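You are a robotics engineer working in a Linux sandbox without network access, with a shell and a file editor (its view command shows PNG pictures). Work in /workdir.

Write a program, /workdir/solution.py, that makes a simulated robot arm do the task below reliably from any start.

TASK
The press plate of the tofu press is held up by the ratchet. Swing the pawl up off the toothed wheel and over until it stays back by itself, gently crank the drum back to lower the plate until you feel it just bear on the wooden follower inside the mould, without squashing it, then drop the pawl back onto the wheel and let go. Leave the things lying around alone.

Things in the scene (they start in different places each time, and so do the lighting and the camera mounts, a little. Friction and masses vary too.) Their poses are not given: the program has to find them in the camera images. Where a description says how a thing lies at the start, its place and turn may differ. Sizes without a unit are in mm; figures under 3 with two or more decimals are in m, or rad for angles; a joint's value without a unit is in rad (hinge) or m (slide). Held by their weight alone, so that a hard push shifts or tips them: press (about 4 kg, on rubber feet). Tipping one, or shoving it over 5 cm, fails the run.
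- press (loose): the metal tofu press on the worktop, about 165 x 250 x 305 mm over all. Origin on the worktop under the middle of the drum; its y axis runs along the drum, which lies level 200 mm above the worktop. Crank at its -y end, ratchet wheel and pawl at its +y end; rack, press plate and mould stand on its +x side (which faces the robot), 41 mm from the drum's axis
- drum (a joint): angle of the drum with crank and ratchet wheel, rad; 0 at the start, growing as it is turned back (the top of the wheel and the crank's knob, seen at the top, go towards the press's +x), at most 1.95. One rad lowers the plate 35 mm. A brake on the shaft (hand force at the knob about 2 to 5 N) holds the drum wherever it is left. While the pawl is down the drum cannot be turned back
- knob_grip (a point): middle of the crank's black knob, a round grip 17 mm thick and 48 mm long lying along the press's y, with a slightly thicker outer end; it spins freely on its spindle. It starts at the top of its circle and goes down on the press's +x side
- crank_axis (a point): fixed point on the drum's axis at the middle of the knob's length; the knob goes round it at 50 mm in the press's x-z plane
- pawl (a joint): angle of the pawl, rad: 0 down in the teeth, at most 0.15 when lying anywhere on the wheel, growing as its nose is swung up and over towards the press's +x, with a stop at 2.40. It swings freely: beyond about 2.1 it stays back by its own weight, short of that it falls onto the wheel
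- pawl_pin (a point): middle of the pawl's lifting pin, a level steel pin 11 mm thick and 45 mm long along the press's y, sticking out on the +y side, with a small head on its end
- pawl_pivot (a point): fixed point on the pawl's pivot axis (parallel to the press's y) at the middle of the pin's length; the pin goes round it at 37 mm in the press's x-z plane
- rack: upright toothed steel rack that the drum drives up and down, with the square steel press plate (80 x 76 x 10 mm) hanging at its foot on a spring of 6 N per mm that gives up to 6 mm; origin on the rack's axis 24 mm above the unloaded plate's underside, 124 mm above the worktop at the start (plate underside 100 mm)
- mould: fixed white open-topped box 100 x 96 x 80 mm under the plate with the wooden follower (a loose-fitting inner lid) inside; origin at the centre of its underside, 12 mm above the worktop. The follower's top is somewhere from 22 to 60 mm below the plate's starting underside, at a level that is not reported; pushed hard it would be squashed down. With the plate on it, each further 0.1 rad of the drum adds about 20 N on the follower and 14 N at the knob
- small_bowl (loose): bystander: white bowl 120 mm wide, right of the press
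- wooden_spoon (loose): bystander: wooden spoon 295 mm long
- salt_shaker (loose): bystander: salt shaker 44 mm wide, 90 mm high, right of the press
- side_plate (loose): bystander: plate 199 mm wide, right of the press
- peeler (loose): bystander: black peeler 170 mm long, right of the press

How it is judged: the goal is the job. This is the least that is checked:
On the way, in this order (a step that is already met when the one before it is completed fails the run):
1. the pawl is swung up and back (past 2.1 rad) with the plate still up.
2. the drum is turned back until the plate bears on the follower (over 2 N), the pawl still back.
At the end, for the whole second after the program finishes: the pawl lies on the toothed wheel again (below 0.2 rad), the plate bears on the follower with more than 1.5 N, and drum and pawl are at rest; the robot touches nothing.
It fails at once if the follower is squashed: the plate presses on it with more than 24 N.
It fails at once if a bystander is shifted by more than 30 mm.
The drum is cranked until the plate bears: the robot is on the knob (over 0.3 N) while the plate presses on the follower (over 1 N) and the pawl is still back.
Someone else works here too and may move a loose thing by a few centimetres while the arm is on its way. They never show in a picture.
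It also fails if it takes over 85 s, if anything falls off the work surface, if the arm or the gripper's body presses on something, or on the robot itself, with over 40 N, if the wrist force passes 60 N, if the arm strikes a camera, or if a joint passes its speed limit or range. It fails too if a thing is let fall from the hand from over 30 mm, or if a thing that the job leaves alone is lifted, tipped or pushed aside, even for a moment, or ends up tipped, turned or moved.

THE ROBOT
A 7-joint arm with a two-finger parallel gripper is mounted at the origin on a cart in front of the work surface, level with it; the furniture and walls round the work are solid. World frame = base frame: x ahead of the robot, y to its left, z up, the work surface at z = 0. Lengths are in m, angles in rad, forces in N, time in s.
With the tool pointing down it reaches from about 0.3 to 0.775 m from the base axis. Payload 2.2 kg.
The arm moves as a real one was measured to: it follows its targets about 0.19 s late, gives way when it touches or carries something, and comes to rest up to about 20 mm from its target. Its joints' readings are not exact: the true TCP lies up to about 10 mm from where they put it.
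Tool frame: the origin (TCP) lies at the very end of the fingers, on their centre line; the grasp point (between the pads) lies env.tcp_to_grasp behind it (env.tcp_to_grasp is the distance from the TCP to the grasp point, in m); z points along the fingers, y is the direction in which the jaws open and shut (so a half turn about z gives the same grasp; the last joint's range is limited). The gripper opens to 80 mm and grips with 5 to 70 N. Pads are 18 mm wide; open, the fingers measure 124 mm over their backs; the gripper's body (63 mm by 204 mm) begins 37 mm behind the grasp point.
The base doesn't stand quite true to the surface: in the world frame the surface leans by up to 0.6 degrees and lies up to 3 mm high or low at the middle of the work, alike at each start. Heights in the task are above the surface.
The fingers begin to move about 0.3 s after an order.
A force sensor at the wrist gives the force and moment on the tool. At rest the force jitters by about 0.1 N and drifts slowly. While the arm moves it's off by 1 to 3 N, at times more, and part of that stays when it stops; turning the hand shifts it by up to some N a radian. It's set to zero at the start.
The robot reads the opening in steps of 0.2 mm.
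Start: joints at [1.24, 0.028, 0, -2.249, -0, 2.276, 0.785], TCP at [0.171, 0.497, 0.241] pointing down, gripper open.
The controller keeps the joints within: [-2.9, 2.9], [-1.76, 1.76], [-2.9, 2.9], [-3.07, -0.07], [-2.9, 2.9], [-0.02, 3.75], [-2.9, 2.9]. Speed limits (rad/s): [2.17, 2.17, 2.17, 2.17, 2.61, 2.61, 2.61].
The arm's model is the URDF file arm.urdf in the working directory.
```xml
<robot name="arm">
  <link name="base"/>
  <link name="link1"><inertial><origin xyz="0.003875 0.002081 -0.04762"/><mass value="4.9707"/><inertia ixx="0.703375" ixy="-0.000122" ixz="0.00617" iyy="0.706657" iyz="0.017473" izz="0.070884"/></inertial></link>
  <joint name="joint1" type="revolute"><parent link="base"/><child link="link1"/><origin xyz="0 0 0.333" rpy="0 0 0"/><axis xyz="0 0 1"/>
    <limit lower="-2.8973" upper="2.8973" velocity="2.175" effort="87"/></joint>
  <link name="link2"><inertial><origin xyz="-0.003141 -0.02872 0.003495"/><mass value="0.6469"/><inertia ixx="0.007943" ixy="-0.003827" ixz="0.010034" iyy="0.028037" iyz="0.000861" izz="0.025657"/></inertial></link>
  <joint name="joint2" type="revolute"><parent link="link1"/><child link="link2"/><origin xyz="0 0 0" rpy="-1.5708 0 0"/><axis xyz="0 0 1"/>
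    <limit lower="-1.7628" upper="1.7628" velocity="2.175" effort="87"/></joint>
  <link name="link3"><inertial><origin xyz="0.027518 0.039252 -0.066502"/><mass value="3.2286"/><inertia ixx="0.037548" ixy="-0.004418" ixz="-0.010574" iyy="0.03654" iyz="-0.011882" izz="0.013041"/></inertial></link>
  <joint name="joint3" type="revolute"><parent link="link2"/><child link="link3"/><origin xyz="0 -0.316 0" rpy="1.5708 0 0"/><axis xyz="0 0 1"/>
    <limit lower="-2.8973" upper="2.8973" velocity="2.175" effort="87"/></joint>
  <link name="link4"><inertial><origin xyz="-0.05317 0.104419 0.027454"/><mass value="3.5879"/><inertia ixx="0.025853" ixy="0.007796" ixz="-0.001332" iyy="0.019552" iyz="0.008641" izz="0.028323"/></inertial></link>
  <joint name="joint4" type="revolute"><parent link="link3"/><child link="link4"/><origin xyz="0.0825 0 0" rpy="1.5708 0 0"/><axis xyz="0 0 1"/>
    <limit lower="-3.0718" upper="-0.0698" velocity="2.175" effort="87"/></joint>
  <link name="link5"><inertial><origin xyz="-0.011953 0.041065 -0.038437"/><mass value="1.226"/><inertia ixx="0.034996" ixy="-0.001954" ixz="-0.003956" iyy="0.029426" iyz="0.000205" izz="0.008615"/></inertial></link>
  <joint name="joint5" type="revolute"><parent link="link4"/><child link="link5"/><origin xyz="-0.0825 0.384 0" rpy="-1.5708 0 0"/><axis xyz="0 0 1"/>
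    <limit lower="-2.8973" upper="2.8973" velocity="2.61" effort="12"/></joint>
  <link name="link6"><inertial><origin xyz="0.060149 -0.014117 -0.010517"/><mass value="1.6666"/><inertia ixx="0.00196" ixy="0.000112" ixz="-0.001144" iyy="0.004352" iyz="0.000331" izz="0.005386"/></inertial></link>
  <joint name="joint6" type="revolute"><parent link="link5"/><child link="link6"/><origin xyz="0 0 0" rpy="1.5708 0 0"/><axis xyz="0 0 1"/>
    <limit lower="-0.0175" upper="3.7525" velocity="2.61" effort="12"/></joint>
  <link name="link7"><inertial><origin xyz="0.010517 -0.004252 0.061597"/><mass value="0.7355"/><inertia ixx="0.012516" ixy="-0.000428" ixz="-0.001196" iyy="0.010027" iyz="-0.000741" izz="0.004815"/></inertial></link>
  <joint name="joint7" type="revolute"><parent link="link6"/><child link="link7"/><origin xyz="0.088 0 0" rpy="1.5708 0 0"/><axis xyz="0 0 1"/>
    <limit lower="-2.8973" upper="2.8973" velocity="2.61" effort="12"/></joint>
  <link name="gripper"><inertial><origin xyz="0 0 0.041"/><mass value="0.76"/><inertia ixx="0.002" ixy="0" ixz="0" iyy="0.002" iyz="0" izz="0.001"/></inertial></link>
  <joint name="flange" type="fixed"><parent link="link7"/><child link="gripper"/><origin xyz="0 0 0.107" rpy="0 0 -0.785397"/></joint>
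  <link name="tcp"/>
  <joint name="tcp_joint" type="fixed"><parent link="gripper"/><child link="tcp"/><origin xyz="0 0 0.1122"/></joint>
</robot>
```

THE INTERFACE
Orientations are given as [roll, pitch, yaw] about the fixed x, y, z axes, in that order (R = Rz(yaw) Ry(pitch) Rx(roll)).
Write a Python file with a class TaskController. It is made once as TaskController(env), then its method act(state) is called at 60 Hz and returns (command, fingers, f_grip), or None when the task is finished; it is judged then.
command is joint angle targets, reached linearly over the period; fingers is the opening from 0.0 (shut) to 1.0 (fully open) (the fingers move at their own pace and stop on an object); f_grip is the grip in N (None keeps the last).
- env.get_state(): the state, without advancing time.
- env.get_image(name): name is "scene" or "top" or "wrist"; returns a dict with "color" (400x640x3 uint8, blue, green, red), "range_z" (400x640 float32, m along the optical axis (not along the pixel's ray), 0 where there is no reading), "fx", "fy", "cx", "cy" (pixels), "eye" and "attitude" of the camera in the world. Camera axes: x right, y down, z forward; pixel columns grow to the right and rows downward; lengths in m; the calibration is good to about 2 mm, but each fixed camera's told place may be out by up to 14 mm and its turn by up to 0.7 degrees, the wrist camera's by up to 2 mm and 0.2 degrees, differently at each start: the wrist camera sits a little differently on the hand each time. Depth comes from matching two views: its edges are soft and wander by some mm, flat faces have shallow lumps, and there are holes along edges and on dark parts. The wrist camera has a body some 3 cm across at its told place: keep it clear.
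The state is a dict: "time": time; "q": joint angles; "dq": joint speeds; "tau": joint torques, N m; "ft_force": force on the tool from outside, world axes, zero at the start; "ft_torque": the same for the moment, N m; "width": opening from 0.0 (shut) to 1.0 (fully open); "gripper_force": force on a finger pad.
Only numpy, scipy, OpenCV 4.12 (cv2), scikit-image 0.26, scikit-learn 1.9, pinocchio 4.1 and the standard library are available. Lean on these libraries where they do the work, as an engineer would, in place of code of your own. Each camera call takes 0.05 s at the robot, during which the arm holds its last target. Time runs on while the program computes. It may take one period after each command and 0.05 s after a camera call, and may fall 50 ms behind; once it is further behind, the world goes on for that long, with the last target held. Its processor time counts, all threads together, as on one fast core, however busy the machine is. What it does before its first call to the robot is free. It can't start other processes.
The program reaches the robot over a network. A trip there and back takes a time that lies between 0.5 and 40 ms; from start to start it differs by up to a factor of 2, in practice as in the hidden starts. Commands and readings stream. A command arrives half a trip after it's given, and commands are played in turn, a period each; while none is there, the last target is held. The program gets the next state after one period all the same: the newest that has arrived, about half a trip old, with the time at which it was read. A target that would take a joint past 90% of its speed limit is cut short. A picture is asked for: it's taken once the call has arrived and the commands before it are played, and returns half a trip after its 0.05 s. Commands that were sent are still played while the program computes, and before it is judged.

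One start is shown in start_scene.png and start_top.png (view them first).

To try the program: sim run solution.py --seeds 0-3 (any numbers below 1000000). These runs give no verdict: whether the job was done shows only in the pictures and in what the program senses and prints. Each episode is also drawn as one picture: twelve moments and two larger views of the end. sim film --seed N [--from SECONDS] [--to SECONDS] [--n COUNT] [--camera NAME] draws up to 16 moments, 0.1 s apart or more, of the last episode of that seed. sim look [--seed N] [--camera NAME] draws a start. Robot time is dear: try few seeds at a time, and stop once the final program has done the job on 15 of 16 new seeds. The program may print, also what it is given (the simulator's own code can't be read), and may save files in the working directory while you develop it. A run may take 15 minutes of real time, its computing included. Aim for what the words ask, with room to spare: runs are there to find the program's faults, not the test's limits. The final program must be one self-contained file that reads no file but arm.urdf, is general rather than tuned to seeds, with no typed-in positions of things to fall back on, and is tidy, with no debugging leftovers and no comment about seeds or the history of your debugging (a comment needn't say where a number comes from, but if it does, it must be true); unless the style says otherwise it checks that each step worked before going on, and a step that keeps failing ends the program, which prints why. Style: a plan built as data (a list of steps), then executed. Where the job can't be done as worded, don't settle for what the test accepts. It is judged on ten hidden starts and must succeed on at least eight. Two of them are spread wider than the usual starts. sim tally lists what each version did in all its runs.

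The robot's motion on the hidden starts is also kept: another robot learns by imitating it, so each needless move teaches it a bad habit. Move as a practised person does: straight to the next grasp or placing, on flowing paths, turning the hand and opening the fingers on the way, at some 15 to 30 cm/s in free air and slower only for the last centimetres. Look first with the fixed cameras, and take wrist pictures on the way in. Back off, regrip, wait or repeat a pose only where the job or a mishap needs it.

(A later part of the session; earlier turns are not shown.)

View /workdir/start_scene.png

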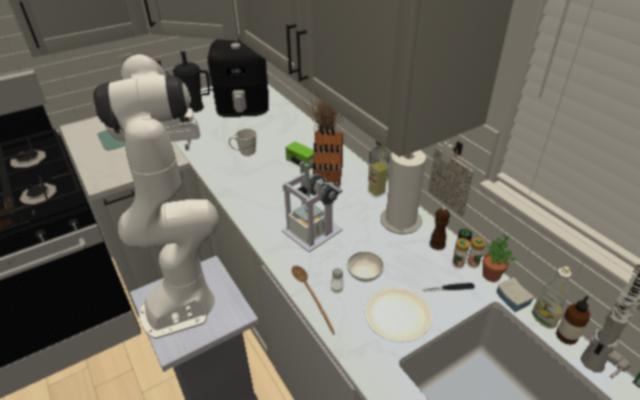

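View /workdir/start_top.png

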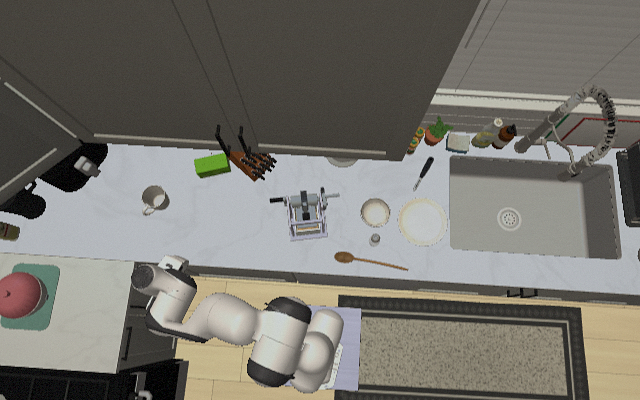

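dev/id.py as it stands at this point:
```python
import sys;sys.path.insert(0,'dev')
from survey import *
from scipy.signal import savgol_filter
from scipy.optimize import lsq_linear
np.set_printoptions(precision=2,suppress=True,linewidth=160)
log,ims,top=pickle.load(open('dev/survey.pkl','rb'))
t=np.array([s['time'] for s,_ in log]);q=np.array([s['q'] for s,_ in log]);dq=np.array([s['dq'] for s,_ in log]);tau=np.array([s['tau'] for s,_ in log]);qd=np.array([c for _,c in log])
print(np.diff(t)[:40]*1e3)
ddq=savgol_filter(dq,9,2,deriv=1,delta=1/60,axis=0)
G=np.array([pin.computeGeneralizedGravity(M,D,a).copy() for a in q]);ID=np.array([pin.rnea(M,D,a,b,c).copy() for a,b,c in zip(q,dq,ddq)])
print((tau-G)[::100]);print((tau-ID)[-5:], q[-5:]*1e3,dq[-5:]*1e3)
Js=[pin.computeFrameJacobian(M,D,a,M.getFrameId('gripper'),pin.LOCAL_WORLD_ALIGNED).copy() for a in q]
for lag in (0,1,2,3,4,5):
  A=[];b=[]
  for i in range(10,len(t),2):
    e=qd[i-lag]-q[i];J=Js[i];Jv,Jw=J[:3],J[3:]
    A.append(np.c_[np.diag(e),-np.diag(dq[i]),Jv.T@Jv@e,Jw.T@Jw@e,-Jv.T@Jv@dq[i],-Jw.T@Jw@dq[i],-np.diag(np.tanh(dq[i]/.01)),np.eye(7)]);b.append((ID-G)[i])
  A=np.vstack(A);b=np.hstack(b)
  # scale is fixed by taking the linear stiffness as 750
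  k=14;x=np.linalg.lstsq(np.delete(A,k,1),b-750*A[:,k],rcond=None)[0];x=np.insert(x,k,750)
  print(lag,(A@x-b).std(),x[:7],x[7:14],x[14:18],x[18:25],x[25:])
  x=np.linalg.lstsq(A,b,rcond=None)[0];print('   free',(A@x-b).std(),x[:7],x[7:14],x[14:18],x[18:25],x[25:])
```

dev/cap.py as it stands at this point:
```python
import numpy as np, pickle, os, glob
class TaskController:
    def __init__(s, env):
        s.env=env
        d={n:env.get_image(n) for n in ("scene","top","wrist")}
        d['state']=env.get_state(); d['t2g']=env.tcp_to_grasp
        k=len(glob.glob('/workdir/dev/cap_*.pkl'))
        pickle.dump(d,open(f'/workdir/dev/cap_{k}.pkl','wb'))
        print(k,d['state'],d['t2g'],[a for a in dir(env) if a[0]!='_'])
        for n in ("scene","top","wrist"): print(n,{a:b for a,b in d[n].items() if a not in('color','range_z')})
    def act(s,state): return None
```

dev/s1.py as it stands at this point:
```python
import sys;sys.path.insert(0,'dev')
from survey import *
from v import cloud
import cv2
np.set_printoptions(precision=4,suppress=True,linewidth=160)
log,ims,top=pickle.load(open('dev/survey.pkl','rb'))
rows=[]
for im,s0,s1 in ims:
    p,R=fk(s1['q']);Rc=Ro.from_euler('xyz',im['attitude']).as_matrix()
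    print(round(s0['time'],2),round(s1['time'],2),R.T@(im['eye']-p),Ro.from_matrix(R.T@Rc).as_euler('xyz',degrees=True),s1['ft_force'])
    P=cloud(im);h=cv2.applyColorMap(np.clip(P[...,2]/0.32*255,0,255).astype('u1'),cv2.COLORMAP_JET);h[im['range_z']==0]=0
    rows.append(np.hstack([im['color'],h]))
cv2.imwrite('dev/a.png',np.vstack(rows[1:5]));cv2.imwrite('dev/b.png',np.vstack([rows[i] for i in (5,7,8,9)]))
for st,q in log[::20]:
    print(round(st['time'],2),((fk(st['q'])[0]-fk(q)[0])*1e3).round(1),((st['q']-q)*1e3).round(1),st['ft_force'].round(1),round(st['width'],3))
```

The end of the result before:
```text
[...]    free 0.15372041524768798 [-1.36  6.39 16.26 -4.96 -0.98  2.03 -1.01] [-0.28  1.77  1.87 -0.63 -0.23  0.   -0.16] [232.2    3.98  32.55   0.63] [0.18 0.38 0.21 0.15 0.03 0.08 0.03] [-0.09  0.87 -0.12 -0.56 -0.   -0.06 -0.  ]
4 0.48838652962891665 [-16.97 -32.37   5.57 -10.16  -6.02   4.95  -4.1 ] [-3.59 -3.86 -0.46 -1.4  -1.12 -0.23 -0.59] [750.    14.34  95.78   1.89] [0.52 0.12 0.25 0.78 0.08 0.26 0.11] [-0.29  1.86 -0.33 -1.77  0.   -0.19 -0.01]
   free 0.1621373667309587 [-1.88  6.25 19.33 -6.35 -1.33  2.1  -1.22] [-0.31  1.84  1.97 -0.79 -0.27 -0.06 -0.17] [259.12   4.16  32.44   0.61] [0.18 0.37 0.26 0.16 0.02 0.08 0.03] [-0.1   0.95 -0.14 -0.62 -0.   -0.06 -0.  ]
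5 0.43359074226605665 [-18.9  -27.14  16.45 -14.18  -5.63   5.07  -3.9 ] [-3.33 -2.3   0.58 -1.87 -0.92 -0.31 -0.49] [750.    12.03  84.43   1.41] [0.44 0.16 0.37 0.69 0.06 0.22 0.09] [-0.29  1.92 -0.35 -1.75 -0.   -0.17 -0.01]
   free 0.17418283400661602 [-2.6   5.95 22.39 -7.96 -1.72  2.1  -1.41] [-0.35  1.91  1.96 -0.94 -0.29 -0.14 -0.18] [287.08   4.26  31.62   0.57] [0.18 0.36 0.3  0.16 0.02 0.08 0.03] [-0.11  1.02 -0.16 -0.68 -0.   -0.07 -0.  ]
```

```bash
cd /workdir; cat > dev/id2.py <<'E'
exec(open('dev/id.py').read().split("print((tau-G)")[0])
Js=[pin.computeFrameJacobian(M,D,a,M.getFrameId('gripper'),pin.LOCAL_WORLD_ALIGNED).copy() for a in q]
def Jat(a,off):
    J=pin.computeFrameJacobian(M,D,a,M.getFrameId('gripper'),pin.LOCAL_WORLD_ALIGNED).copy();r=fk(a)[1][:,2]*off
    J[:3]+=np.cross(J[3:].T,r).T;return J
for off in (0,.1):
 Js=[Jat(a,off) for a in q]
 for lag in (1,2,3,4,5,6):
  A=[];b=[]
  for i in range(10,len(t),2):
    if t[i]-t[i-10]>.18: continue
    e=qd[i-lag]-q[i];J=Js[i];Jv,Jw=J[:3],J[3:]
    A.append(np.c_[np.diag(e),-np.diag(dq[i]),Jv.T@Jv@e,Jw.T@Jw@e,-Jv.T@Jv@dq[i],-Jw.T@Jw@dq[i],np.eye(7)]);b.append((tau-G)[i])
  A=np.vstack(A);b=np.hstack(b)
  x=np.linalg.lstsq(A,b,rcond=None)[0];print(off,lag,(A@x-b).std().round(3),x[:7],x[7:14],x[14:18],x[18:])
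for j in range(7):
    A=np.c_[np.tanh(dq[:,j]/.005),dq[:,j],ddq[:,j],np.ones(len(t))];m=abs(dq[:,j])>.01;y=(tau-ID)[m,j];x=np.linalg.lstsq(A[m],y,rcond=None)[0];print(j,x,(A[m]@x-y).std())
E
python dev/id2.py
```

```text
[75.  16.7 16.6 16.7 16.7 16.6 16.7 16.7 16.6 16.7 16.7 16.6 16.7 16.7 16.6 16.7 16.7 16.6 16.7 16.7 16.6 16.7 16.7 16.6 16.7 16.7 16.6 16.7 16.7 16.6 16.7
 16.7 16.6 16.7 16.7 16.6 16.7 16.7 16.6 16.7]
0 1 0.247 [29.6  18.95 24.67 25.25 27.19 16.14  7.93] [4.21 4.24 3.3  5.83 3.96 1.95 1.14] [241.34  13.21  36.55   2.54] [ 0.05 -0.81  0.04  0.17 -0.03  0.01 -0.05]
0 2 0.201 [33.48 21.15 29.53 26.47 30.21 18.44  8.5 ] [4.64 4.85 3.88 5.99 4.08 2.16 1.14] [269.52  14.12  36.8    2.51] [ 0.04 -0.67  0.03  0.12 -0.03 -0.01 -0.06]
0 3 0.15 [36.97 23.54 34.85 27.31 32.53 20.57  8.97] [4.89 5.45 4.39 6.03 3.98 2.26 1.09] [302.04  14.92  36.8    2.42] [ 0.02 -0.51  0.01  0.07 -0.03 -0.03 -0.06]
0 4 0.096 [39.66 26.   40.31 27.56 33.96 22.37  9.35] [4.88 6.02 4.73 5.92 3.67 2.2  1.02] [339.41  15.5   36.5    2.28] [ 0.   -0.34 -0.01 -0.   -0.03 -0.05 -0.06]
0 5 0.048 [41.07 28.37 45.09 27.08 34.54 23.73  9.66] [4.58 6.5  4.79 5.63 3.19 2.   0.91] [381.64  15.85  35.71   2.08] [-0.02 -0.17 -0.04 -0.08 -0.03 -0.06 -0.06]
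0 6 0.053 [41.07 30.49 48.53 25.82 34.48 24.63  9.92] [4.01 6.83 4.49 5.2  2.61 1.66 0.79] [427.05  15.94  34.13   1.86] [-0.03  0.01 -0.06 -0.17 -0.04 -0.07 -0.06]
0.1 1 0.26 [28.04 28.99 31.4  20.95 28.01 20.15  9.69] [4.03 6.17 4.38 4.71 4.26 2.62 1.43] [211.13   7.73  31.2    1.33] [ 0.08 -0.83  0.07  0.22 -0.03  0.09 -0.05]
0.1 2 0.221 [32.13 32.6  36.65 21.75 30.71 22.74 10.73] [4.51 6.88 4.92 4.84 4.32 2.8  1.47] [232.55   7.91  30.97   1.24] [ 0.07 -0.69  0.06  0.18 -0.04  0.08 -0.05]
0.1 3 0.182 [35.93 36.62 42.19 22.22 32.65 25.12 11.77] [4.84 7.58 5.35 4.87 4.16 2.85 1.48] [256.4    7.88  30.41   1.11] [ 0.06 -0.54  0.05  0.14 -0.04  0.08 -0.05]
0.1 4 0.15 [39.1  40.93 47.66 22.21 33.67 27.13 12.77] [4.92 8.22 5.58 4.78 3.79 2.73 1.44] [282.8    7.62  29.53   0.95] [ 0.05 -0.38  0.03  0.09 -0.04  0.08 -0.05]
0.1 5 0.136 [41.16 45.31 52.11 21.62 33.85 28.63 13.72] [4.73 8.73 5.49 4.56 3.28 2.45 1.36] [311.44   7.14  28.19   0.76] [ 0.04 -0.22  0.02  0.03 -0.05  0.08 -0.06]
0.1 6 0.149 [42.03 49.48 54.86 20.48 33.42 29.56 14.57] [4.26 9.04 5.   4.23 2.68 2.03 1.23] [340.84   6.5   26.21   0.58] [ 0.02 -0.07  0.01 -0.03 -0.05  0.08 -0.06]
0 [0.83 0.25 0.16 0.04] 0.131322503593238
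1 [ 0.84  0.42  0.34 -1.85] 0.1393217949299898
2 [0.62 0.11 0.17 0.15] 0.1698713068537662
3 [ 0.93 -0.07  0.17  0.88] 0.15853906952640068
4 [ 0.71  0.08  0.03 -0.03] 0.06745055869852654
5 [ 0.78  0.05  0.   -0.08] 0.10067936804628345
6 [ 0.44  0.    0.04 -0.03] 0.007559741020561986
```

```bash
cd /workdir; cat > solution.py <<'E'
"""Tofu press: swing the pawl back, crank the plate onto the follower, drop the pawl again.

The job is the list PLAN, which TaskController runs step by step. The press is found by fitting
a model of boxes and cylinders to depth pictures: roughly with a fixed camera, then closely with
the wrist camera on the way in to each grasp. The follower is found by feel.
"""
from collections import Counter, deque
from dataclasses import dataclass, field

import cv2
import numpy as np
import pinocchio as pin
from scipy import ndimage
from scipy.interpolate import BSpline, PchipInterpolator
from scipy.spatial import cKDTree
from scipy.spatial.transform import Rotation
from sklearn.cluster import DBSCAN

PERIOD = 1 / 60
MAX_OPENING = 0.080

# ---------------------------------------------------------------------------------------------
# The press, in its own frame

# Shapes in mm, measured in wrist pictures. Boxes: x0, x1, y0, y1, z0, z1.
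BOXES = (
    (-20, 96, -63, -57, 198, 220), (-20, 96, 57, 63, 198, 220),    # side rails
    (-18, 18, -63, -57, 110, 200), (-18, 18, 57, 63, 110, 200),    # rear legs
    (71, 91, -63, -57, 110, 200), (71, 91, 57, 63, 110, 200),      # front legs
    (79, 88, -57, 57, 205, 220),                                   # cross bar
    (50, 79, -12, 12, 200, 218),                                   # rack guide
    (35, 46, -6, 6, 130, 304),                                     # rack
    (29.5, 51, 57, 63, 220, 272.5),                                # pawl post
)
# Cylinders along y: x, z, radius, y0, y1.
CYLINDERS = (
    (0, 200, 22, -46, 46),                                         # drum
    (0, 200, 35, -10, 10),                                         # pinion
    (0, 200, 36, 65, 75),                                          # ratchet wheel
    (39.5, 262.3, 9, 64, 76),                                      # pawl hub
)
PRESS_MIDDLE = np.array([0.03, 0.0, 0.22])
TRAVEL_HEIGHT = 0.36        # fingertips pass over the rack and the raised pawl at this height


@dataclass(frozen=True)
class Handle:
    """A round grip that lies along the press's y and goes round an axis parallel to it."""
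    name: str
    axis: tuple             # point on that axis, at the place along y where the grip is held
    radius: float
    zero: float             # its direction at joint angle 0, from straight up towards +x
    travel: float           # range of the joint
    thickness: float
    lean: float             # the hand leans this far towards +y, to clear the frame and rack
    grip: float             # N

    def point(self, angle):
        a = self.zero + angle
        return np.array(self.axis) + self.radius * np.array([np.sin(a), 0.0, np.cos(a)])

    def tangent(self, angle):
        a = self.zero + angle
        return np.array([np.cos(a), 0.0, -np.sin(a)])

    def angle_at(self, point):
        x, _, z = point - self.axis
        return np.arctan2(x, z) - self.zero


# The pin has to turn between the pads, so it is held lightly; the knob spins on its spindle.
PIN = Handle("pawl pin", (0.0395, 0.100, 0.2623), 0.037, -2.033, 2.40, 0.011, np.radians(13), 5.0)
KNOB = Handle("crank knob", (0.0, -0.099, 0.200), 0.050, 0.0, 1.95, 0.017, np.radians(-13), 30.0)

PAWL_DOWN = (-0.2, 0.25)
PAWL_BACK = (2.1, 2.7)
FOLLOWER_ANGLES = (0.022 / 0.035, 0.060 / 0.035)    # drum angles at which the plate may touch

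# ---------------------------------------------------------------------------------------------
# The plan


@dataclass(frozen=True)
class Step:
    name: str
    action: str             # method of TaskController
    args: dict = field(default_factory=dict)
    redo: str = ""          # the step to go back to if this one fails (default: itself)


PLAN = [
    Step("find the press", "find_press"),

    Step("reach the lowered pawl", "reach", dict(handle=PIN, depth=0.013)),
    Step("grip the lowered pawl", "grip", dict(handle=PIN), "reach the lowered pawl"),
    Step("swing the pawl back", "swing", dict(to=2.38), "reach the lowered pawl"),
    Step("let go of the raised pawl", "release", dict(handle=PIN)),

    Step("reach the knob", "reach",
         dict(handle=KNOB, depth=0.010, pawl=(PAWL_BACK, "reach the lowered pawl"))),
    Step("grip the knob", "grip", dict(handle=KNOB), "reach the knob"),
    Step("crank until the plate bears", "crank", dict(rise=4.0), "reach the knob"),
    Step("let go of the knob", "release", dict(handle=KNOB)),

    Step("reach the raised pawl", "reach",
         dict(handle=PIN, depth=0.010, pawl=(PAWL_BACK, "reach the lowered pawl"))),
    Step("grip the raised pawl", "grip", dict(handle=PIN), "reach the pawl again"),
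    Step("lower the pawl", "swing", dict(to=0.22), "reach the pawl again"),
    Step("let go of the lowered pawl", "release", dict(handle=PIN)),

    Step("withdraw", "withdraw", dict(pawl=(PAWL_DOWN, "reach the raised pawl"))),
]
PLAN = [s if s.redo != "reach the pawl again" else Step(s.name, s.action, s.args, "reach the raised pawl") for s in PLAN]
MAX_TRIES = 3


class StepFailed(Exception):
    def __init__(self, why, redo=""):
        super().__init__(why)
        self.redo = redo


# ---------------------------------------------------------------------------------------------
# Seeing


def to_local(pose, points):
    return (points - pose.translation) @ pose.rotation


def point_cloud(image, stride, max_step):
    """World points of a depth picture, without those on edges (a step over max_step * depth)."""
    depth = image["range_z"]
    kernel = np.ones((3, 3), np.uint8)
    step = cv2.dilate(depth, kernel) - cv2.erode(np.where(depth > 0, depth, np.float32(9)), kernel)
    rows, cols = np.nonzero(((depth > 0) & (step < max_step * depth))[::stride, ::stride])
    rows, cols = rows * stride, cols * stride
    z = depth[rows, cols]
    points = np.c_[(cols - image["cx"]) / image["fx"] * z, (rows - image["cy"]) / image["fy"] * z, z]
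    return Rotation.from_euler("xyz", image["attitude"]).apply(points) + image["eye"]


def thin(points, count):
    return points[np.linspace(0, len(points) - 1, min(count, len(points))).astype(int)]


def worktop_height(points):
    near = points[np.abs(points[:, 2]) < 0.035, 2]
    return np.median(near) if len(near) else 0.0


def sample_surfaces(boxes, cylinders, spacing=2.0):
    """Points (m) and outward normals on shapes given in mm."""
    def span(a, b):
        edges = np.linspace(a, b, int(np.ceil((b - a) / spacing)) + 1)
        return (edges[1:] + edges[:-1]) / 2

    def grid(*axes):
        return np.stack(np.meshgrid(*axes), -1).reshape(-1, len(axes))

    points, normals = [], []
    for box in boxes:
        limits = np.reshape(box, (3, 2))
        for axis in range(3):
            for side, sign in enumerate((-1, 1)):
                face = grid(*[[limits[i, side]] if i == axis else span(*limits[i]) for i in range(3)])
                points.append(face)
                normals.append(np.tile(sign * np.eye(3)[axis], (len(face), 1)))
    for x, z, radius, y0, y1 in cylinders:
        arc, y = grid(span(0, 2 * np.pi * radius), span(y0, y1)).T
        out = np.c_[np.sin(arc / radius), 0 * arc, np.cos(arc / radius)]
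        points.append(np.c_[x + 0 * y, y, z + 0 * y] + radius * out)
        normals.append(out)
        for end, sign in ((y0, -1), (y1, 1)):
            disc = grid(span(-radius, radius), [0], span(-radius, radius))
            disc = disc[np.linalg.norm(disc, axis=1) < radius]
            points.append(disc + (x, end, z))
            normals.append(np.tile((0, sign, 0), (len(disc), 1)))
    return np.vstack(points) / 1000, np.vstack(normals)


class PressModel:
    """Fits the upper part of the press to point clouds."""
    CELL = 0.004
    LOW = np.array([-0.16, -0.24, 0.08])
    HIGH = np.array([0.22, 0.24, 0.36])

    def __init__(self):
        self.points, self.normals = sample_surfaces(BOXES, CYLINDERS)
        empty = np.ones(np.round((self.HIGH - self.LOW) / self.CELL).astype(int), bool)
        empty[tuple(((self.points - self.LOW) / self.CELL).astype(int).T)] = False
        distance = ndimage.distance_transform_edt(empty) * self.CELL
        self.nearness = np.exp(-0.5 * (distance / 0.006) ** 2).astype(np.float32)

    def search(self, points, middle, height, yaws, reach):
        """Best upright pose whose PRESS_MIDDLE is within reach of middle, and its score."""
        cells = int(reach / self.CELL)
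        steps = np.arange(-cells, cells + 1, 2)
        shape = np.array(self.nearness.shape)
        best = (-1.0, None)
        for yaw in yaws:
            turn = pin.rpy.rpyToMatrix(0.0, 0.0, yaw)
            origin = np.r_[middle[:2] - (turn @ PRESS_MIDDLE)[:2], height]
            i, j, k = (((points - origin) @ turn - self.LOW) / self.CELL).astype(int).T
            i = np.clip(i - steps[:, None], 0, shape[0] - 1)
            j = np.clip(j - steps[:, None], 0, shape[1] - 1)
            scores = self.nearness[i[:, None], j[None], np.clip(k, 0, shape[2] - 1)].sum(-1)
            a, b = np.unravel_index(scores.argmax(), scores.shape)
            if scores[a, b] > best[0]:
                shift = turn @ np.array([steps[a], steps[b], 0]) * self.CELL
                best = (scores[a, b], pin.SE3(turn, origin + shift))
        return best[1], best[0] / len(points)

    def locate(self, cloud):
        """Rough pose of the press from a fixed camera's cloud, or None."""
        distance = np.hypot(cloud[:, 0], cloud[:, 1])
        cloud = cloud[(distance < 0.85) & (cloud[:, 0] > 0.27)]
        height = worktop_height(cloud)
        tall = cloud[np.abs(cloud[:, 2] - height - 0.245) < 0.065]
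        if len(tall) == 0:
            return None
        labels = DBSCAN(eps=0.018, min_samples=6).fit_predict(tall[:, :2])
        best = (0.0, None)
        for label in range(labels.max() + 1):
            blob = tall[labels == label]
            if len(blob) < 150:
                continue
            middle = np.median(blob, axis=0)
            facing = np.arctan2(-middle[1], -middle[0])
            pose, score = self.search(thin(blob, 200), middle, height,
                                      facing + np.radians(np.arange(-72, 73, 4)), 0.04)
            if score > 0.5 and score * len(blob) > best[0]:
                best = (score * len(blob), pose)
        return best[1]

    def refine(self, cloud, eye, guess):
        """Close pose of the press from a wrist cloud, or None if the picture doesn't settle it."""
        local = to_local(guess, cloud)
        around = np.all(np.abs(local - PRESS_MIDDLE) < (0.14, 0.15, 0.09), axis=1)
        if around.sum() < 600:
            return None
        yaw = pin.rpy.matrixToRpy(guess.rotation)[2]
        pose, _ = self.search(thin(cloud[around], 200), guess.act(PRESS_MIDDLE),
                              worktop_height(cloud), yaw + np.radians(np.arange(-20, 21, 5)), 0.064)

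        local = to_local(pose, cloud)
        seen = thin(cloud[np.all(np.abs(local - PRESS_MIDDLE) < (0.08, 0.08, 0.09), axis=1)], 700)
        if len(seen) < 500:
            return None
        facing = np.einsum("ij,ij->i", pose.actInv(eye) - self.points, self.normals) > 0
        points, normals = self.points[facing] - PRESS_MIDDLE, self.normals[facing]
        tree = cKDTree(points, balanced_tree=False, compact_nodes=False)
        about_middle = pin.SE3(np.eye(3), PRESS_MIDDLE)
        pose = pose * about_middle
        for gate in (0.014, 0.012, 0.009, 0.006, 0.004, 0.003, 0.003, 0.003):
            local = to_local(pose, seen)
            distance, index = tree.query(local, distance_upper_bound=gate)
            matched = np.isfinite(distance)
            if matched.sum() < 100:
                return None
            p, n = local[matched], normals[index[matched]]
            residual = np.einsum("ij,ij->i", p - points[index[matched]], n)
            weight = 1 / np.sqrt(1 + (3 * residual / gate) ** 2)
            rows = np.c_[n, np.cross(p, n)] * weight[:, None]
            pose = pose * pin.exp6(np.linalg.lstsq(rows, residual * weight, rcond=None)[0])
        pose = pose * about_middle.inverse()
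        self.quality = (matched.mean(), residual.std(), np.arccos(pose.rotation[2, 2]))
        upright = pose.rotation[2, 2] > np.cos(np.radians(4))
        return pose if matched.mean() > 0.6 and upright else None

    @staticmethod
    def handle_angle(cloud, pose, handle):
        """Joint angle at which the handle is seen, or None."""
        local = to_local(pose, cloud)
        local = local[np.abs(local[:, 1] - handle.axis[1]) < 0.014]
        local = local[np.abs(np.hypot(*(local - handle.axis).T[::2]) - handle.radius) < handle.thickness]
        if len(local) < 15:
            return None
        angles = np.arange(-0.2, handle.travel + 0.2, 0.01)
        centres = np.array([handle.point(a)[::2] for a in angles])
        offset = thin(local, 150)[None, :, ::2] - centres[:, None]
        off_surface = np.linalg.norm(offset, axis=2) - handle.thickness / 2
        on_top = offset[..., 1] > -0.002
        scores = (np.exp(-0.5 * (off_surface / 0.0012) ** 2) * on_top).mean(axis=1)
        return angles[scores.argmax()] if scores.max() > 0.4 else None


# ---------------------------------------------------------------------------------------------
# Moving


class Arm:
    """Kinematics, and a servo that makes up for the arm's lag, friction and sag."""
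    # How the arm's own controller responds, fitted to logged motion.
    JOINT_STIFFNESS = np.diag([40.0, 30, 50, 25, 35, 25, 10])
    JOINT_DAMPING = np.diag([4.0, 6, 5, 5, 3, 2, 1])
    HAND_STIFFNESS = np.diag([400.0, 400, 400, 15, 15, 15])
    HAND_DAMPING = np.diag([37.0, 37, 37, 2, 2, 2])
    FRICTION = np.array([0.83, 0.84, 0.62, 0.93, 0.71, 0.78, 0.44])
    DELAY = 0.10
    TRIM_RATE = 2.5
    DRIVEN = [0, 1, 3, 4, 5, 6]     # joint 3 stays put, which keeps the elbow upright
    # Balls round the hand, camera and wrist: x, y, z in the tool frame, radius.
    BALLS = np.array([(0, 0.075, -0.075, 0.04), (0, -0.075, -0.075, 0.04), (0.07, 0, -0.09, 0.03),
                      (0, 0, -0.15, 0.055), (0, 0, -0.22, 0.055), (0, 0, -0.28, 0.05)])
    FOREARM_RADIUS = 0.10

    def __init__(self):
        self.model = pin.buildModelFromUrdf("arm.urdf")
        self.data = self.model.createData()
        self.tcp = self.model.getFrameId("tcp")
        self.flange = self.model.getFrameId("gripper")
        self.lower = self.model.lowerPositionLimit + 0.03
        self.upper = self.model.upperPositionLimit - 0.03
        self.history = deque(maxlen=30)
        self.speed = np.zeros(7)
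        self.friction = np.zeros(7)
        self.trim = np.zeros(7)

    def fk(self, q):
        pin.framesForwardKinematics(self.model, self.data, q)
        return self.data.oMf[self.tcp].copy()

    def jacobian(self, q, frame):
        return pin.computeFrameJacobian(self.model, self.data, q, frame, pin.LOCAL_WORLD_ALIGNED)

    def ik(self, pose, q, iterations=3):
        q = q.copy()
        for _ in range(iterations):
            now = self.fk(q)
            error = np.r_[pose.translation - now.translation, pin.log3(pose.rotation @ now.rotation.T)]
            jac = self.jacobian(q, self.tcp)[:, self.DRIVEN]
            step = np.linalg.solve(jac.T @ jac + 1e-4 * np.eye(6), jac.T @ error)
            q[self.DRIVEN] += step / max(1.0, np.abs(step).max() / 0.4)
            q = np.clip(q, self.lower, self.upper)
        return q

    def clearance(self, q, obstacles):
        pose = self.fk(q)
        centres = np.vstack([self.BALLS[:, :3] @ pose.rotation.T + pose.translation,
                             self.data.oMi[6].translation])
        distance, _ = obstacles.query(centres, distance_upper_bound=0.2)
        return np.min(distance - np.r_[self.BALLS[:, 3], self.FOREARM_RADIUS])

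    def servo(self, wanted, state, free):
        """Joint targets that bring the arm to wanted. Errors are trimmed out only in free air."""
        now = state["time"]
        dt = PERIOD
        if self.history:
            dt = max(now - self.history[-1][0], PERIOD)
            self.speed += 0.5 * ((wanted - self.history[-1][1]) / dt - self.speed)
        self.history.append((now, wanted))
        jac = self.jacobian(wanted, self.flange)
        stiffness = self.JOINT_STIFFNESS + jac.T @ self.HAND_STIFFNESS @ jac
        damping = self.JOINT_DAMPING + jac.T @ self.HAND_DAMPING @ jac
        if free:
            times, past = zip(*self.history)
            due = np.array([np.interp(now - self.DELAY, times, joint) for joint in np.transpose(past)])
            self.trim += self.TRIM_RATE * PERIOD * stiffness @ (due - state["q"])
            self.trim = np.clip(self.trim, -4 * self.FRICTION, 4 * self.FRICTION)
        self.friction += 0.25 * (self.FRICTION * np.tanh(self.speed / 0.01) - self.friction)
        torque = damping @ self.speed + self.friction + self.trim
        return np.clip(wanted + np.linalg.solve(stiffness, torque), self.lower, self.upper)


def smoothstep(u):
    u = np.clip(u, 0.0, 1.0)
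    return u * u * (3 - 2 * u)


class Path:
    """A rounded path through control points, timed to land softly, turning the hand on the way."""
    SPEED = 0.28
    ACCELERATION = 0.7
    LANDING = 0.17          # deceleration over the last centimetres

    def __init__(self, points, start_turn, end_turn, straight=(0.0, 0.0)):
        knots = np.r_[0, 0, np.linspace(0, 1, len(points) - 1), 1, 1]
        dense = BSpline(knots, np.array(points), 2)(np.linspace(0, 1, 400))
        along = np.r_[0, np.cumsum(np.linalg.norm(np.diff(dense, axis=0), axis=1))]
        along, distinct = np.unique(along, return_index=True)
        self.length = along[-1]
        self.position = PchipInterpolator(along, dense[distinct])
        self.start_turn = start_turn
        self.turn = pin.log3(start_turn.T @ end_turn)
        self.turning = (straight[0], max(self.length - sum(straight), 0.01))

        s = self.length * smoothstep(np.linspace(0, 1, 120))
        left = self.length - s
        heading = self.position(s, 1)
        bend = np.linalg.norm(np.gradient(heading, s, axis=0), axis=1)
        limit = np.minimum(self.SPEED ** 2, self.ACCELERATION / (bend + 1e-6))
        limit = np.minimum(limit, 2 * self.LANDING * left + 2 * self.ACCELERATION * np.maximum(left - 0.05, 0))
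        limit[0] = 0.0
        speed = np.sqrt(np.min(limit + 2 * self.ACCELERATION * np.abs(s[:, None] - s), axis=1))
        times = np.r_[0, np.cumsum(2 * np.diff(s) / (speed[1:] + speed[:-1]))]
        self.duration = times[-1]
        self.progress = PchipInterpolator(times, s)

    def at(self, time):
        """The distance gone and the pose at a time."""
        s = float(self.progress(min(time, self.duration)))
        share = smoothstep((s - self.turning[0]) / self.turning[1])
        return s, pin.SE3(self.start_turn @ pin.exp3(share * self.turn), self.position(s))


def grasp_pose(press, handle, angle, tilt, depth):
    """TCP pose with the handle depth behind the fingertips and the hand tilted towards +x."""
    down = np.array([[0.0, -1, 0], [-1, 0, 0], [0, 0, -1]])
    turn = pin.rpy.rpyToMatrix(-handle.lean, tilt, 0.0) @ down
    return press * pin.SE3(turn, handle.point(angle) + depth * turn[:, 2])


def backed_off(pose, distance):
    return pose.translation - distance * pose.rotation[:, 2]


def backed_off_to(pose, height):
    return backed_off(pose, max(height - pose.translation[2], 0.0) / -pose.rotation[2, 2])


# ---------------------------------------------------------------------------------------------
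# Doing the job


class TaskController:
    OPENING = 0.042             # fingers' gap on the way in and out
    STRAIGHT = 0.025            # at least this much of the way in and out runs along the fingers
    PICTURE_PAUSE = 0.07
    FINGER_DELAY = 0.3
    MAX_FORCE = 12.0            # more than this at the height of the handles might tip the press
    MAX_BRAKE = 5.0

    def __init__(self, env):
        self.env = env
        self.arm = Arm()
        self.model = PressModel()
        self.state = env.get_state()
        self.wanted = self.state["q"].copy()
        self.opening, self.grip_force = MAX_OPENING, PIN.grip
        self.holding = False
        self.lead = 0.0
        self.dt = PERIOD
        self.forces = deque([np.zeros(3)], maxlen=5)
        self.force_zero = np.zeros(3)
        self.press = None
        self.tilts = {}
        self.angles = {PIN: 0.0, KNOB: 0.0}
        self.at_press = False
        self.brake = self.MAX_BRAKE
        self.steps = self.run(PLAN)

    def act(self, state):
        self.dt = np.clip(state["time"] - self.state["time"], PERIOD, 0.1)
        self.state = state
        self.forces.append(state["ft_force"])
        try:
            next(self.steps)
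        except StopIteration:
            return None
        command = self.arm.servo(self.wanted, state, not self.holding) + self.lead * self.arm.speed
        return command, self.opening / MAX_OPENING, self.grip_force

    def run(self, plan):
        """Run the steps in turn; after a failure let go and resume at the step it names."""
        names = [step.name for step in plan]
        failures = Counter()
        index = 0
        while index < len(plan):
            step = plan[index]
            try:
                yield from getattr(self, step.action)(**step.args)
                index += 1
            except StepFailed as failure:
                failures[step.name] += 1
                print(f"{step.name}: {failure}")
                if self.holding:
                    yield from self.let_go()
                if failures[step.name] >= MAX_TRIES:
                    print(f"Stopping: '{step.name}' failed {MAX_TRIES} times.")
                    return
                index = names.index(failure.redo or step.redo or step.name)
        print("Done: the plate bears on the follower and the pawl is back on the wheel.")

    # Senses

    @property
    def force(self):
        return np.mean(self.forces, axis=0) - self.force_zero

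    @property
    def width(self):
        return self.state["width"] * MAX_OPENING

    @property
    def hand(self):
        return self.arm.fk(self.state["q"])

    def look(self):
        """Update the press and its handles from a wrist picture; returns the handles seen or None."""
        self.lead = self.PICTURE_PAUSE / 2      # aim ahead, so the arm coasts through the pause
        yield
        self.lead = 0.0
        image = self.env.get_image("wrist")
        cloud = point_cloud(image, 3, 0.03)
        in_hand = to_local(self.hand, cloud)
        cloud = cloud[(in_hand[:, 2] > 0.012) | (np.abs(in_hand[:, 0]) > 0.025)]
        press = self.model.refine(cloud, image["eye"], self.press)
        if press is None:
            return None
        self.press = press
        seen = {handle: self.model.handle_angle(cloud, press, handle) for handle in self.angles}
        seen = {handle: angle for handle, angle in seen.items() if angle is not None}
        self.angles.update(seen)
        return seen

    def check_pawl(self, expected):
        (low, high), redo = expected
        if not low < self.angles[PIN] < high:
            raise StepFailed(f"the pawl is at {self.angles[PIN]:.2f} rad", redo)

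    def check_hold(self, handle):
        if abs(self.width - handle.thickness) > 0.004:
            raise StepFailed(f"the {handle.name} is not in the fingers ({self.width * 1000:.1f} mm)")

    # Motions

    def move_to(self, pose):
        self.wanted = self.arm.ik(pose, self.wanted)

    def wait_for(self, condition, timeout):
        end = self.state["time"] + timeout
        while not condition() and self.state["time"] < end:
            yield
        return condition()

    def let_go(self):
        """Open the fingers; returns whether they came clear."""
        self.opening = self.OPENING
        opened = yield from self.wait_for(lambda: self.width > self.OPENING - 0.012, 1.5)
        self.holding = False
        return opened

    def choose_tilt(self, handle, obstacles):
        """The hand's tilt for a handle: near upright, unless furniture or a joint limit is close."""
        def cost(tilt):
            ends = [grasp_pose(self.press, handle, a, tilt, 0.01) for a in (0.0, handle.travel)]
            above = [pin.SE3(end.rotation, backed_off_to(end, TRAVEL_HEIGHT)) for end in ends]
            q, total = self.wanted, abs(tilt - np.radians(15))
            for pose, iterations in zip(above + ends, (10, 3, 4, 3)):
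                q = self.arm.ik(pose, q, iterations)
                margin = np.min(np.minimum(q - self.arm.lower, self.arm.upper - q))
                total += 20 * max(0.06 - self.arm.clearance(q, obstacles), 0) + 5 * max(0.2 - margin, 0)
            return total
        return min(np.radians(np.arange(5, 46, 5)), key=cost)

    # Steps

    def find_press(self):
        clouds = [point_cloud(self.env.get_image(name), 1, 0.03) for name in ("top", "scene")]
        self.press = next((pose for pose in map(self.model.locate, clouds) if pose is not None), None)
        if self.press is None:
            raise StepFailed("no press in the fixed cameras' pictures")
        cloud = np.vstack(clouds)[::5]
        local = to_local(self.press, cloud)
        nearby = np.all(np.abs(local - (0, 0, 0.5)) < (0.5, 0.5, 0.35), axis=1) & (cloud[:, 0] > 0.4)
        own = np.all(np.abs(local - PRESS_MIDDLE) < (0.12, 0.17, 0.15), axis=1)
        obstacles = cKDTree(cloud[nearby & ~own])
        self.tilts = {handle: self.choose_tilt(handle, obstacles) for handle in self.angles}
        yield

    def reach(self, handle, depth, pawl=None):
        """One sweep up, across and down onto a handle, steered by wrist pictures."""
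        def goal():
            return grasp_pose(self.press, handle, self.angles[handle], self.tilts[handle], depth)

        start, planned = self.arm.fk(self.wanted), goal()
        height = self.press.translation[2] + TRAVEL_HEIGHT
        rise, above = backed_off_to(start, height), backed_off_to(planned, height)
        way_out = [backed_off(start, self.STRAIGHT), rise] if self.at_press else [rise + 0.15 * (above - rise)]
        path = Path([start.translation, *way_out, above, backed_off(planned, self.STRAIGHT), planned.translation],
                    start.rotation, planned.rotation, (self.STRAIGHT * self.at_press, 0.07))
        pictures = [path.length - 0.13, path.length - 0.045]
        if not self.at_press:
            pictures.insert(0, path.length - 0.25)
        elif pawl and handle is not PIN:
            pictures.insert(0, 0.05)
        self.at_press = True
        self.opening = self.OPENING

        clock, pace, error = 0.0, 1.0, np.zeros(6)
        eased, shift = np.zeros(6), np.zeros(6)
        while clock < path.duration or np.linalg.norm(error[:3] - shift[:3]) > 0.0005:
            # The path is shifted smoothly onto the latest estimate; the descent waits for a big shift.
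            gain = 1 - np.exp(-self.dt / 0.11)
            eased += gain * (error - eased)
            shift += gain * (eased - shift)
            clock += pace * self.dt
            gone, pose = path.at(clock)
            left = path.length - gone
            behind = np.linalg.norm(error[:3] - shift[:3]) > max(0.25 * left, 0.005)
            pace += 2 * gain * ((0.0 if behind else 1.0) - pace) / 1.5
            self.move_to(pin.SE3(pin.exp3(shift[3:]) @ pose.rotation, pose.translation + shift[:3]))
            if left > 0.06:
                self.force_zero = np.mean(self.forces, axis=0)
            elif np.linalg.norm(self.force) > 8.0:
                raise StepFailed(f"bumped into something near the {handle.name}")
            if pictures and gone >= pictures[0]:
                pictures.pop(0)
                seen = yield from self.look()
                if not pictures and handle not in (seen or ()):
                    raise StepFailed(f"the wrist camera does not see the {handle.name}")
                if pawl:
                    self.check_pawl(pawl)
                latest = goal()
                error = np.r_[latest.translation - planned.translation,
                              pin.log3(latest.rotation @ planned.rotation.T)]
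            yield

    def grip(self, handle):
        aim = self.arm.fk(self.wanted).translation
        arrived = yield from self.wait_for(lambda: np.linalg.norm(self.hand.translation - aim) < 0.004, 1.5)
        if not arrived:
            raise StepFailed("the hand did not get there")
        self.opening, self.grip_force = 0.0, handle.grip
        yield from self.wait_for(lambda: self.width < handle.thickness + 0.014, 1.5)
        self.force_zero = np.mean(self.forces, axis=0)
        self.holding = True
        yield from self.wait_for(lambda: self.width < handle.thickness + 0.002
                                 and self.state["gripper_force"] > 0.6 * handle.grip, 0.8)
        self.check_hold(handle)

    def arc(self, handle):
        """For the handle now held: the TCP pose for an angle, and a gauge of the present angle."""
        start, first = self.arm.fk(self.wanted), handle.point(self.angles[handle])
        turn, origin = self.press.rotation, self.hand.translation

        def pose(angle):
            return pin.SE3(start.rotation, start.translation + turn @ (handle.point(angle) - first))

        def gauge():
            return handle.angle_at(first + turn.T @ (self.hand.translation - origin))
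        return pose, gauge

    def swing(self, to, duration=1.7):
        """Carry the pin round the pawl's pivot."""
        pose, gauge = self.arc(PIN)
        first, clock = self.angles[PIN], 0.0
        while clock < duration + Arm.DELAY:
            clock += self.dt
            self.move_to(pose(first + (to - first) * smoothstep(clock / duration)))
            self.check_hold(PIN)
            if np.linalg.norm(self.force) > self.MAX_FORCE:
                raise StepFailed("the pawl does not swing freely")
            yield
        self.angles[PIN] = gauge()

    def crank(self, rise):
        """Turn the drum back until the knob takes rise N more than the brake, then ease off."""
        pose, gauge = self.arc(KNOB)
        aim, rate = self.angles[KNOB], 0.0
        first, felt = aim, []

        def push():
            return -self.force @ self.press.rotation @ KNOB.tangent(gauge())

        while True:
            angle = self.angles[KNOB] = gauge()
            self.check_hold(KNOB)
            felt.append((angle, push()))
            running = [force for at, force in felt if max(angle - 0.35, first + 0.08) < at < angle - 0.08]
            if len(running) > 10:
                self.brake = np.median(running)
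            if angle < FOLLOWER_ANGLES[0] - 0.12:
                if push() > self.MAX_BRAKE + rise + 1.0:
                    raise StepFailed("the drum is blocked with the plate still up", "reach the lowered pawl")
            elif push() > self.brake + rise:
                break
            if angle > FOLLOWER_ANGLES[1] + 0.15 or aim > angle + 0.6:
                raise StepFailed("the follower was not felt")
            cruise = 0.55 if aim < FOLLOWER_ANGLES[0] - 0.1 else 0.25
            rate += np.clip(cruise - rate, -1.5 * self.dt, 1.5 * self.dt)
            aim += rate * self.dt
            self.move_to(pose(aim))
            yield
        print(f"The plate bears at {angle:.2f} rad: {push():.1f} N at the knob, {self.brake:.1f} N of it the brake.")

        # Hand the load over to the brake gradually, so the drum doesn't spring back on release.
        end = self.state["time"] + 2.0
        while push() > 1.5 and self.state["time"] < end:
            aim -= min(0.05 * push(), 0.25) * self.dt
            self.move_to(pose(aim))
            yield
        if gauge() < angle - 0.04:
            raise StepFailed("the drum ran back")

    def release(self, handle):
        if not (yield from self.let_go()):
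            raise StepFailed(f"the fingers did not come off the {handle.name}")

    def withdraw(self, pawl):
        """Back straight off the pin, looking at the pawl on the way."""
        start = self.arm.fk(self.wanted)
        path = Path([backed_off(start, d) for d in (0.0, 0.035, 0.07)], start.rotation, start.rotation)
        clock = 0.0
        while clock < path.duration:
            clock += self.dt
            self.move_to(path.at(clock)[1])
            yield
        if PIN not in ((yield from self.look()) or ()):
            raise StepFailed("the wrist camera does not see the pawl")
        self.check_pawl(pawl)
E
python - <<'E'
import re
s=open('solution.py').read()
s=re.sub(r'PLAN = \[s if.*\n','',s).replace('reach the pawl again','reach the raised pawl')
open('solution.py','w').write(s)
E
cat > dev/t1.py <<'E'
import sys,pickle,time;sys.path.insert(0,'.')
from solution import *
np.set_printoptions(precision=4,suppress=True,linewidth=160)
class Env:
    def __init__(s,d):s.d=d
    def get_state(s):return s.d['state']
    def get_image(s,n):return s.d[n]
for k in range(8):
    d=pickle.load(open(f'dev/cap_{k}.pkl','rb'));c=TaskController(Env(d));t=time.time();next(c.find_press());t=time.time()-t
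    p2=c.model.locate(point_cloud(d['scene'],1,.03))
    f=lambda p:None if p is None else (p.translation,np.degrees(pin.rpy.matrixToRpy(p.rotation)[2]%(2*np.pi)-np.pi).round(1))
    print(k,round(t,3),f(c.press),f(p2),np.degrees(list(c.tilts.values())))
    if k==0:g=c.press
log,ims,top=pickle.load(open('dev/survey.pkl','rb'))
for im,s0,s1 in ims:
  for sh in ((0,0,0),(.03,-.03,0)):
    t=time.time();cl=point_cloud(im,3,.03);h=to_local(c.arm.fk(s1['q']),cl);cl=cl[(h[:,2]>.012)|(abs(h[:,0])>.025)]
    c.model.quality=None;p=c.model.refine(cl,im['eye'],pin.SE3(g.rotation,g.translation+sh))
    a=p is not None and [c.model.handle_angle(cl,p,x) for x in (PIN,KNOB)]
    print(round(time.time()-t,3),f(p),np.array(c.model.quality),np.array(a,float))
E
OMP_NUM_THREADS=1 python dev/t1.py
```

```text
0 0.134 (array([0.5097, 0.159 , 0.0076]), np.float64(12.6)) (array([0.5039, 0.1571, 0.0024]), np.float64(1.7)) [35. 20.]
1 0.073 (array([ 0.4565,  0.2051, -0.0054]), np.float64(4.4)) (array([0.4717, 0.1666, 0.0004]), np.float64(-15.1)) [15. 15.]
2 0.076 (array([0.5127, 0.2135, 0.0043]), np.float64(21.8)) (array([0.4933, 0.2164, 0.001 ]), np.float64(18.2)) [45. 15.]
3 0.069 (array([0.4282, 0.2142, 0.0051]), np.float64(25.6)) (array([ 0.4318,  0.2297, -0.0108]), np.float64(23.4)) [25. 15.]
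4 0.082 (array([ 0.4461,  0.2307, -0.0116]), np.float64(-4.6)) (array([0.4432, 0.1977, 0.0027]), np.float64(-17.3)) [15. 15.]
5 0.081 (array([ 0.5163,  0.0936, -0.0087]), np.float64(6.3)) (array([ 0.5089,  0.0768, -0.0039]), np.float64(-7.1)) [35. 30.]
6 0.079 (array([0.4751, 0.2099, 0.0057]), np.float64(11.3)) (array([0.4721, 0.2282, 0.007 ]), np.float64(28.8)) [25. 15.]
7 0.098 (array([ 0.4531,  0.346 , -0.0048]), np.float64(25.0)) (array([ 0.458 ,  0.3471, -0.0052]), np.float64(28.1)) [30. 15.]
0.024 (array([0.5234, 0.1601, 0.008 ]), np.float64(8.7)) [0.8871 0.0008 0.0308] [nan nan]
0.022 (array([0.5233, 0.1601, 0.008 ]), np.float64(8.7)) [0.8871 0.0008 0.0302] [nan nan]
0.025 (array([0.5179, 0.1554, 0.0071]), np.float64(8.5)) [0.9043 0.0008 0.0211] [ nan 0.01]
0.025 (array([0.5185, 0.1551, 0.0071]), np.float64(8.5)) [0.91   0.0008 0.023 ] [ nan 0.02]
0.026 (array([0.5154, 0.1525, 0.0059]), np.float64(8.7)) [0.9014 0.0008 0.0239] [0.   0.02]
0.025 (array([0.5151, 0.1526, 0.0058]), np.float64(8.7)) [0.9157 0.0008 0.023 ] [0.01 0.01]
0.024 (array([0.5137, 0.144 , 0.0013]), np.float64(7.9)) [0.9214 0.0008 0.0276] [0.01  nan]
0.025 (array([0.5131, 0.1438, 0.0011]), np.float64(7.9)) [0.92   0.0008 0.0263] [0.01  nan]
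0.026 (array([ 0.5114,  0.1422, -0.0003]), np.float64(7.9)) [0.91   0.0007 0.0317] [-0.01   nan]
0.026 (array([ 0.5114,  0.1423, -0.0004]), np.float64(7.9)) [0.9071 0.0007 0.0314] [ 0. nan]
0.026 (array([ 0.505 ,  0.1403, -0.0096]), np.float64(8.1)) [0.9343 0.0008 0.0305] [-0.01   nan]
0.025 (array([ 0.505 ,  0.1401, -0.0098]), np.float64(8.1)) [0.9114 0.0008 0.0306] [ 0. nan]
0.025 (array([ 0.5097,  0.1374, -0.0018]), np.float64(7.7)) [0.9086 0.0008 0.0296] [ 0. nan]
0.025 (array([ 0.5099,  0.1379, -0.0017]), np.float64(7.9)) [0.9057 0.0008 0.0286] [0.01  nan]
0.025 (array([0.5178, 0.1546, 0.0078]), np.float64(8.7)) [0.9129 0.0008 0.023 ] [  nan -0.01]
0.025 (array([0.5174, 0.1543, 0.0078]), np.float64(8.7)) [0.9114 0.0008 0.0223] [  nan -0.01]
0.025 (array([0.5176, 0.157 , 0.0066]), np.float64(8.8)) [0.8786 0.0007 0.0232] [nan  0.]
0.025 (array([0.5165, 0.1571, 0.0065]), np.float64(8.8)) [0.8714 0.0007 0.0182] [nan  0.]
0.024 (array([0.516 , 0.1596, 0.0059]), np.float64(8.7)) [0.8414 0.0008 0.0095] [ nan 0.01]
0.024 (array([0.5158, 0.1597, 0.0059]), np.float64(8.7)) [0.8386 0.0008 0.0082] [ nan 0.01]
0.021 None [0.6543 0.0015 0.1629] 0.0
0.02 None [0.6157 0.0015 0.1669] 0.0
```

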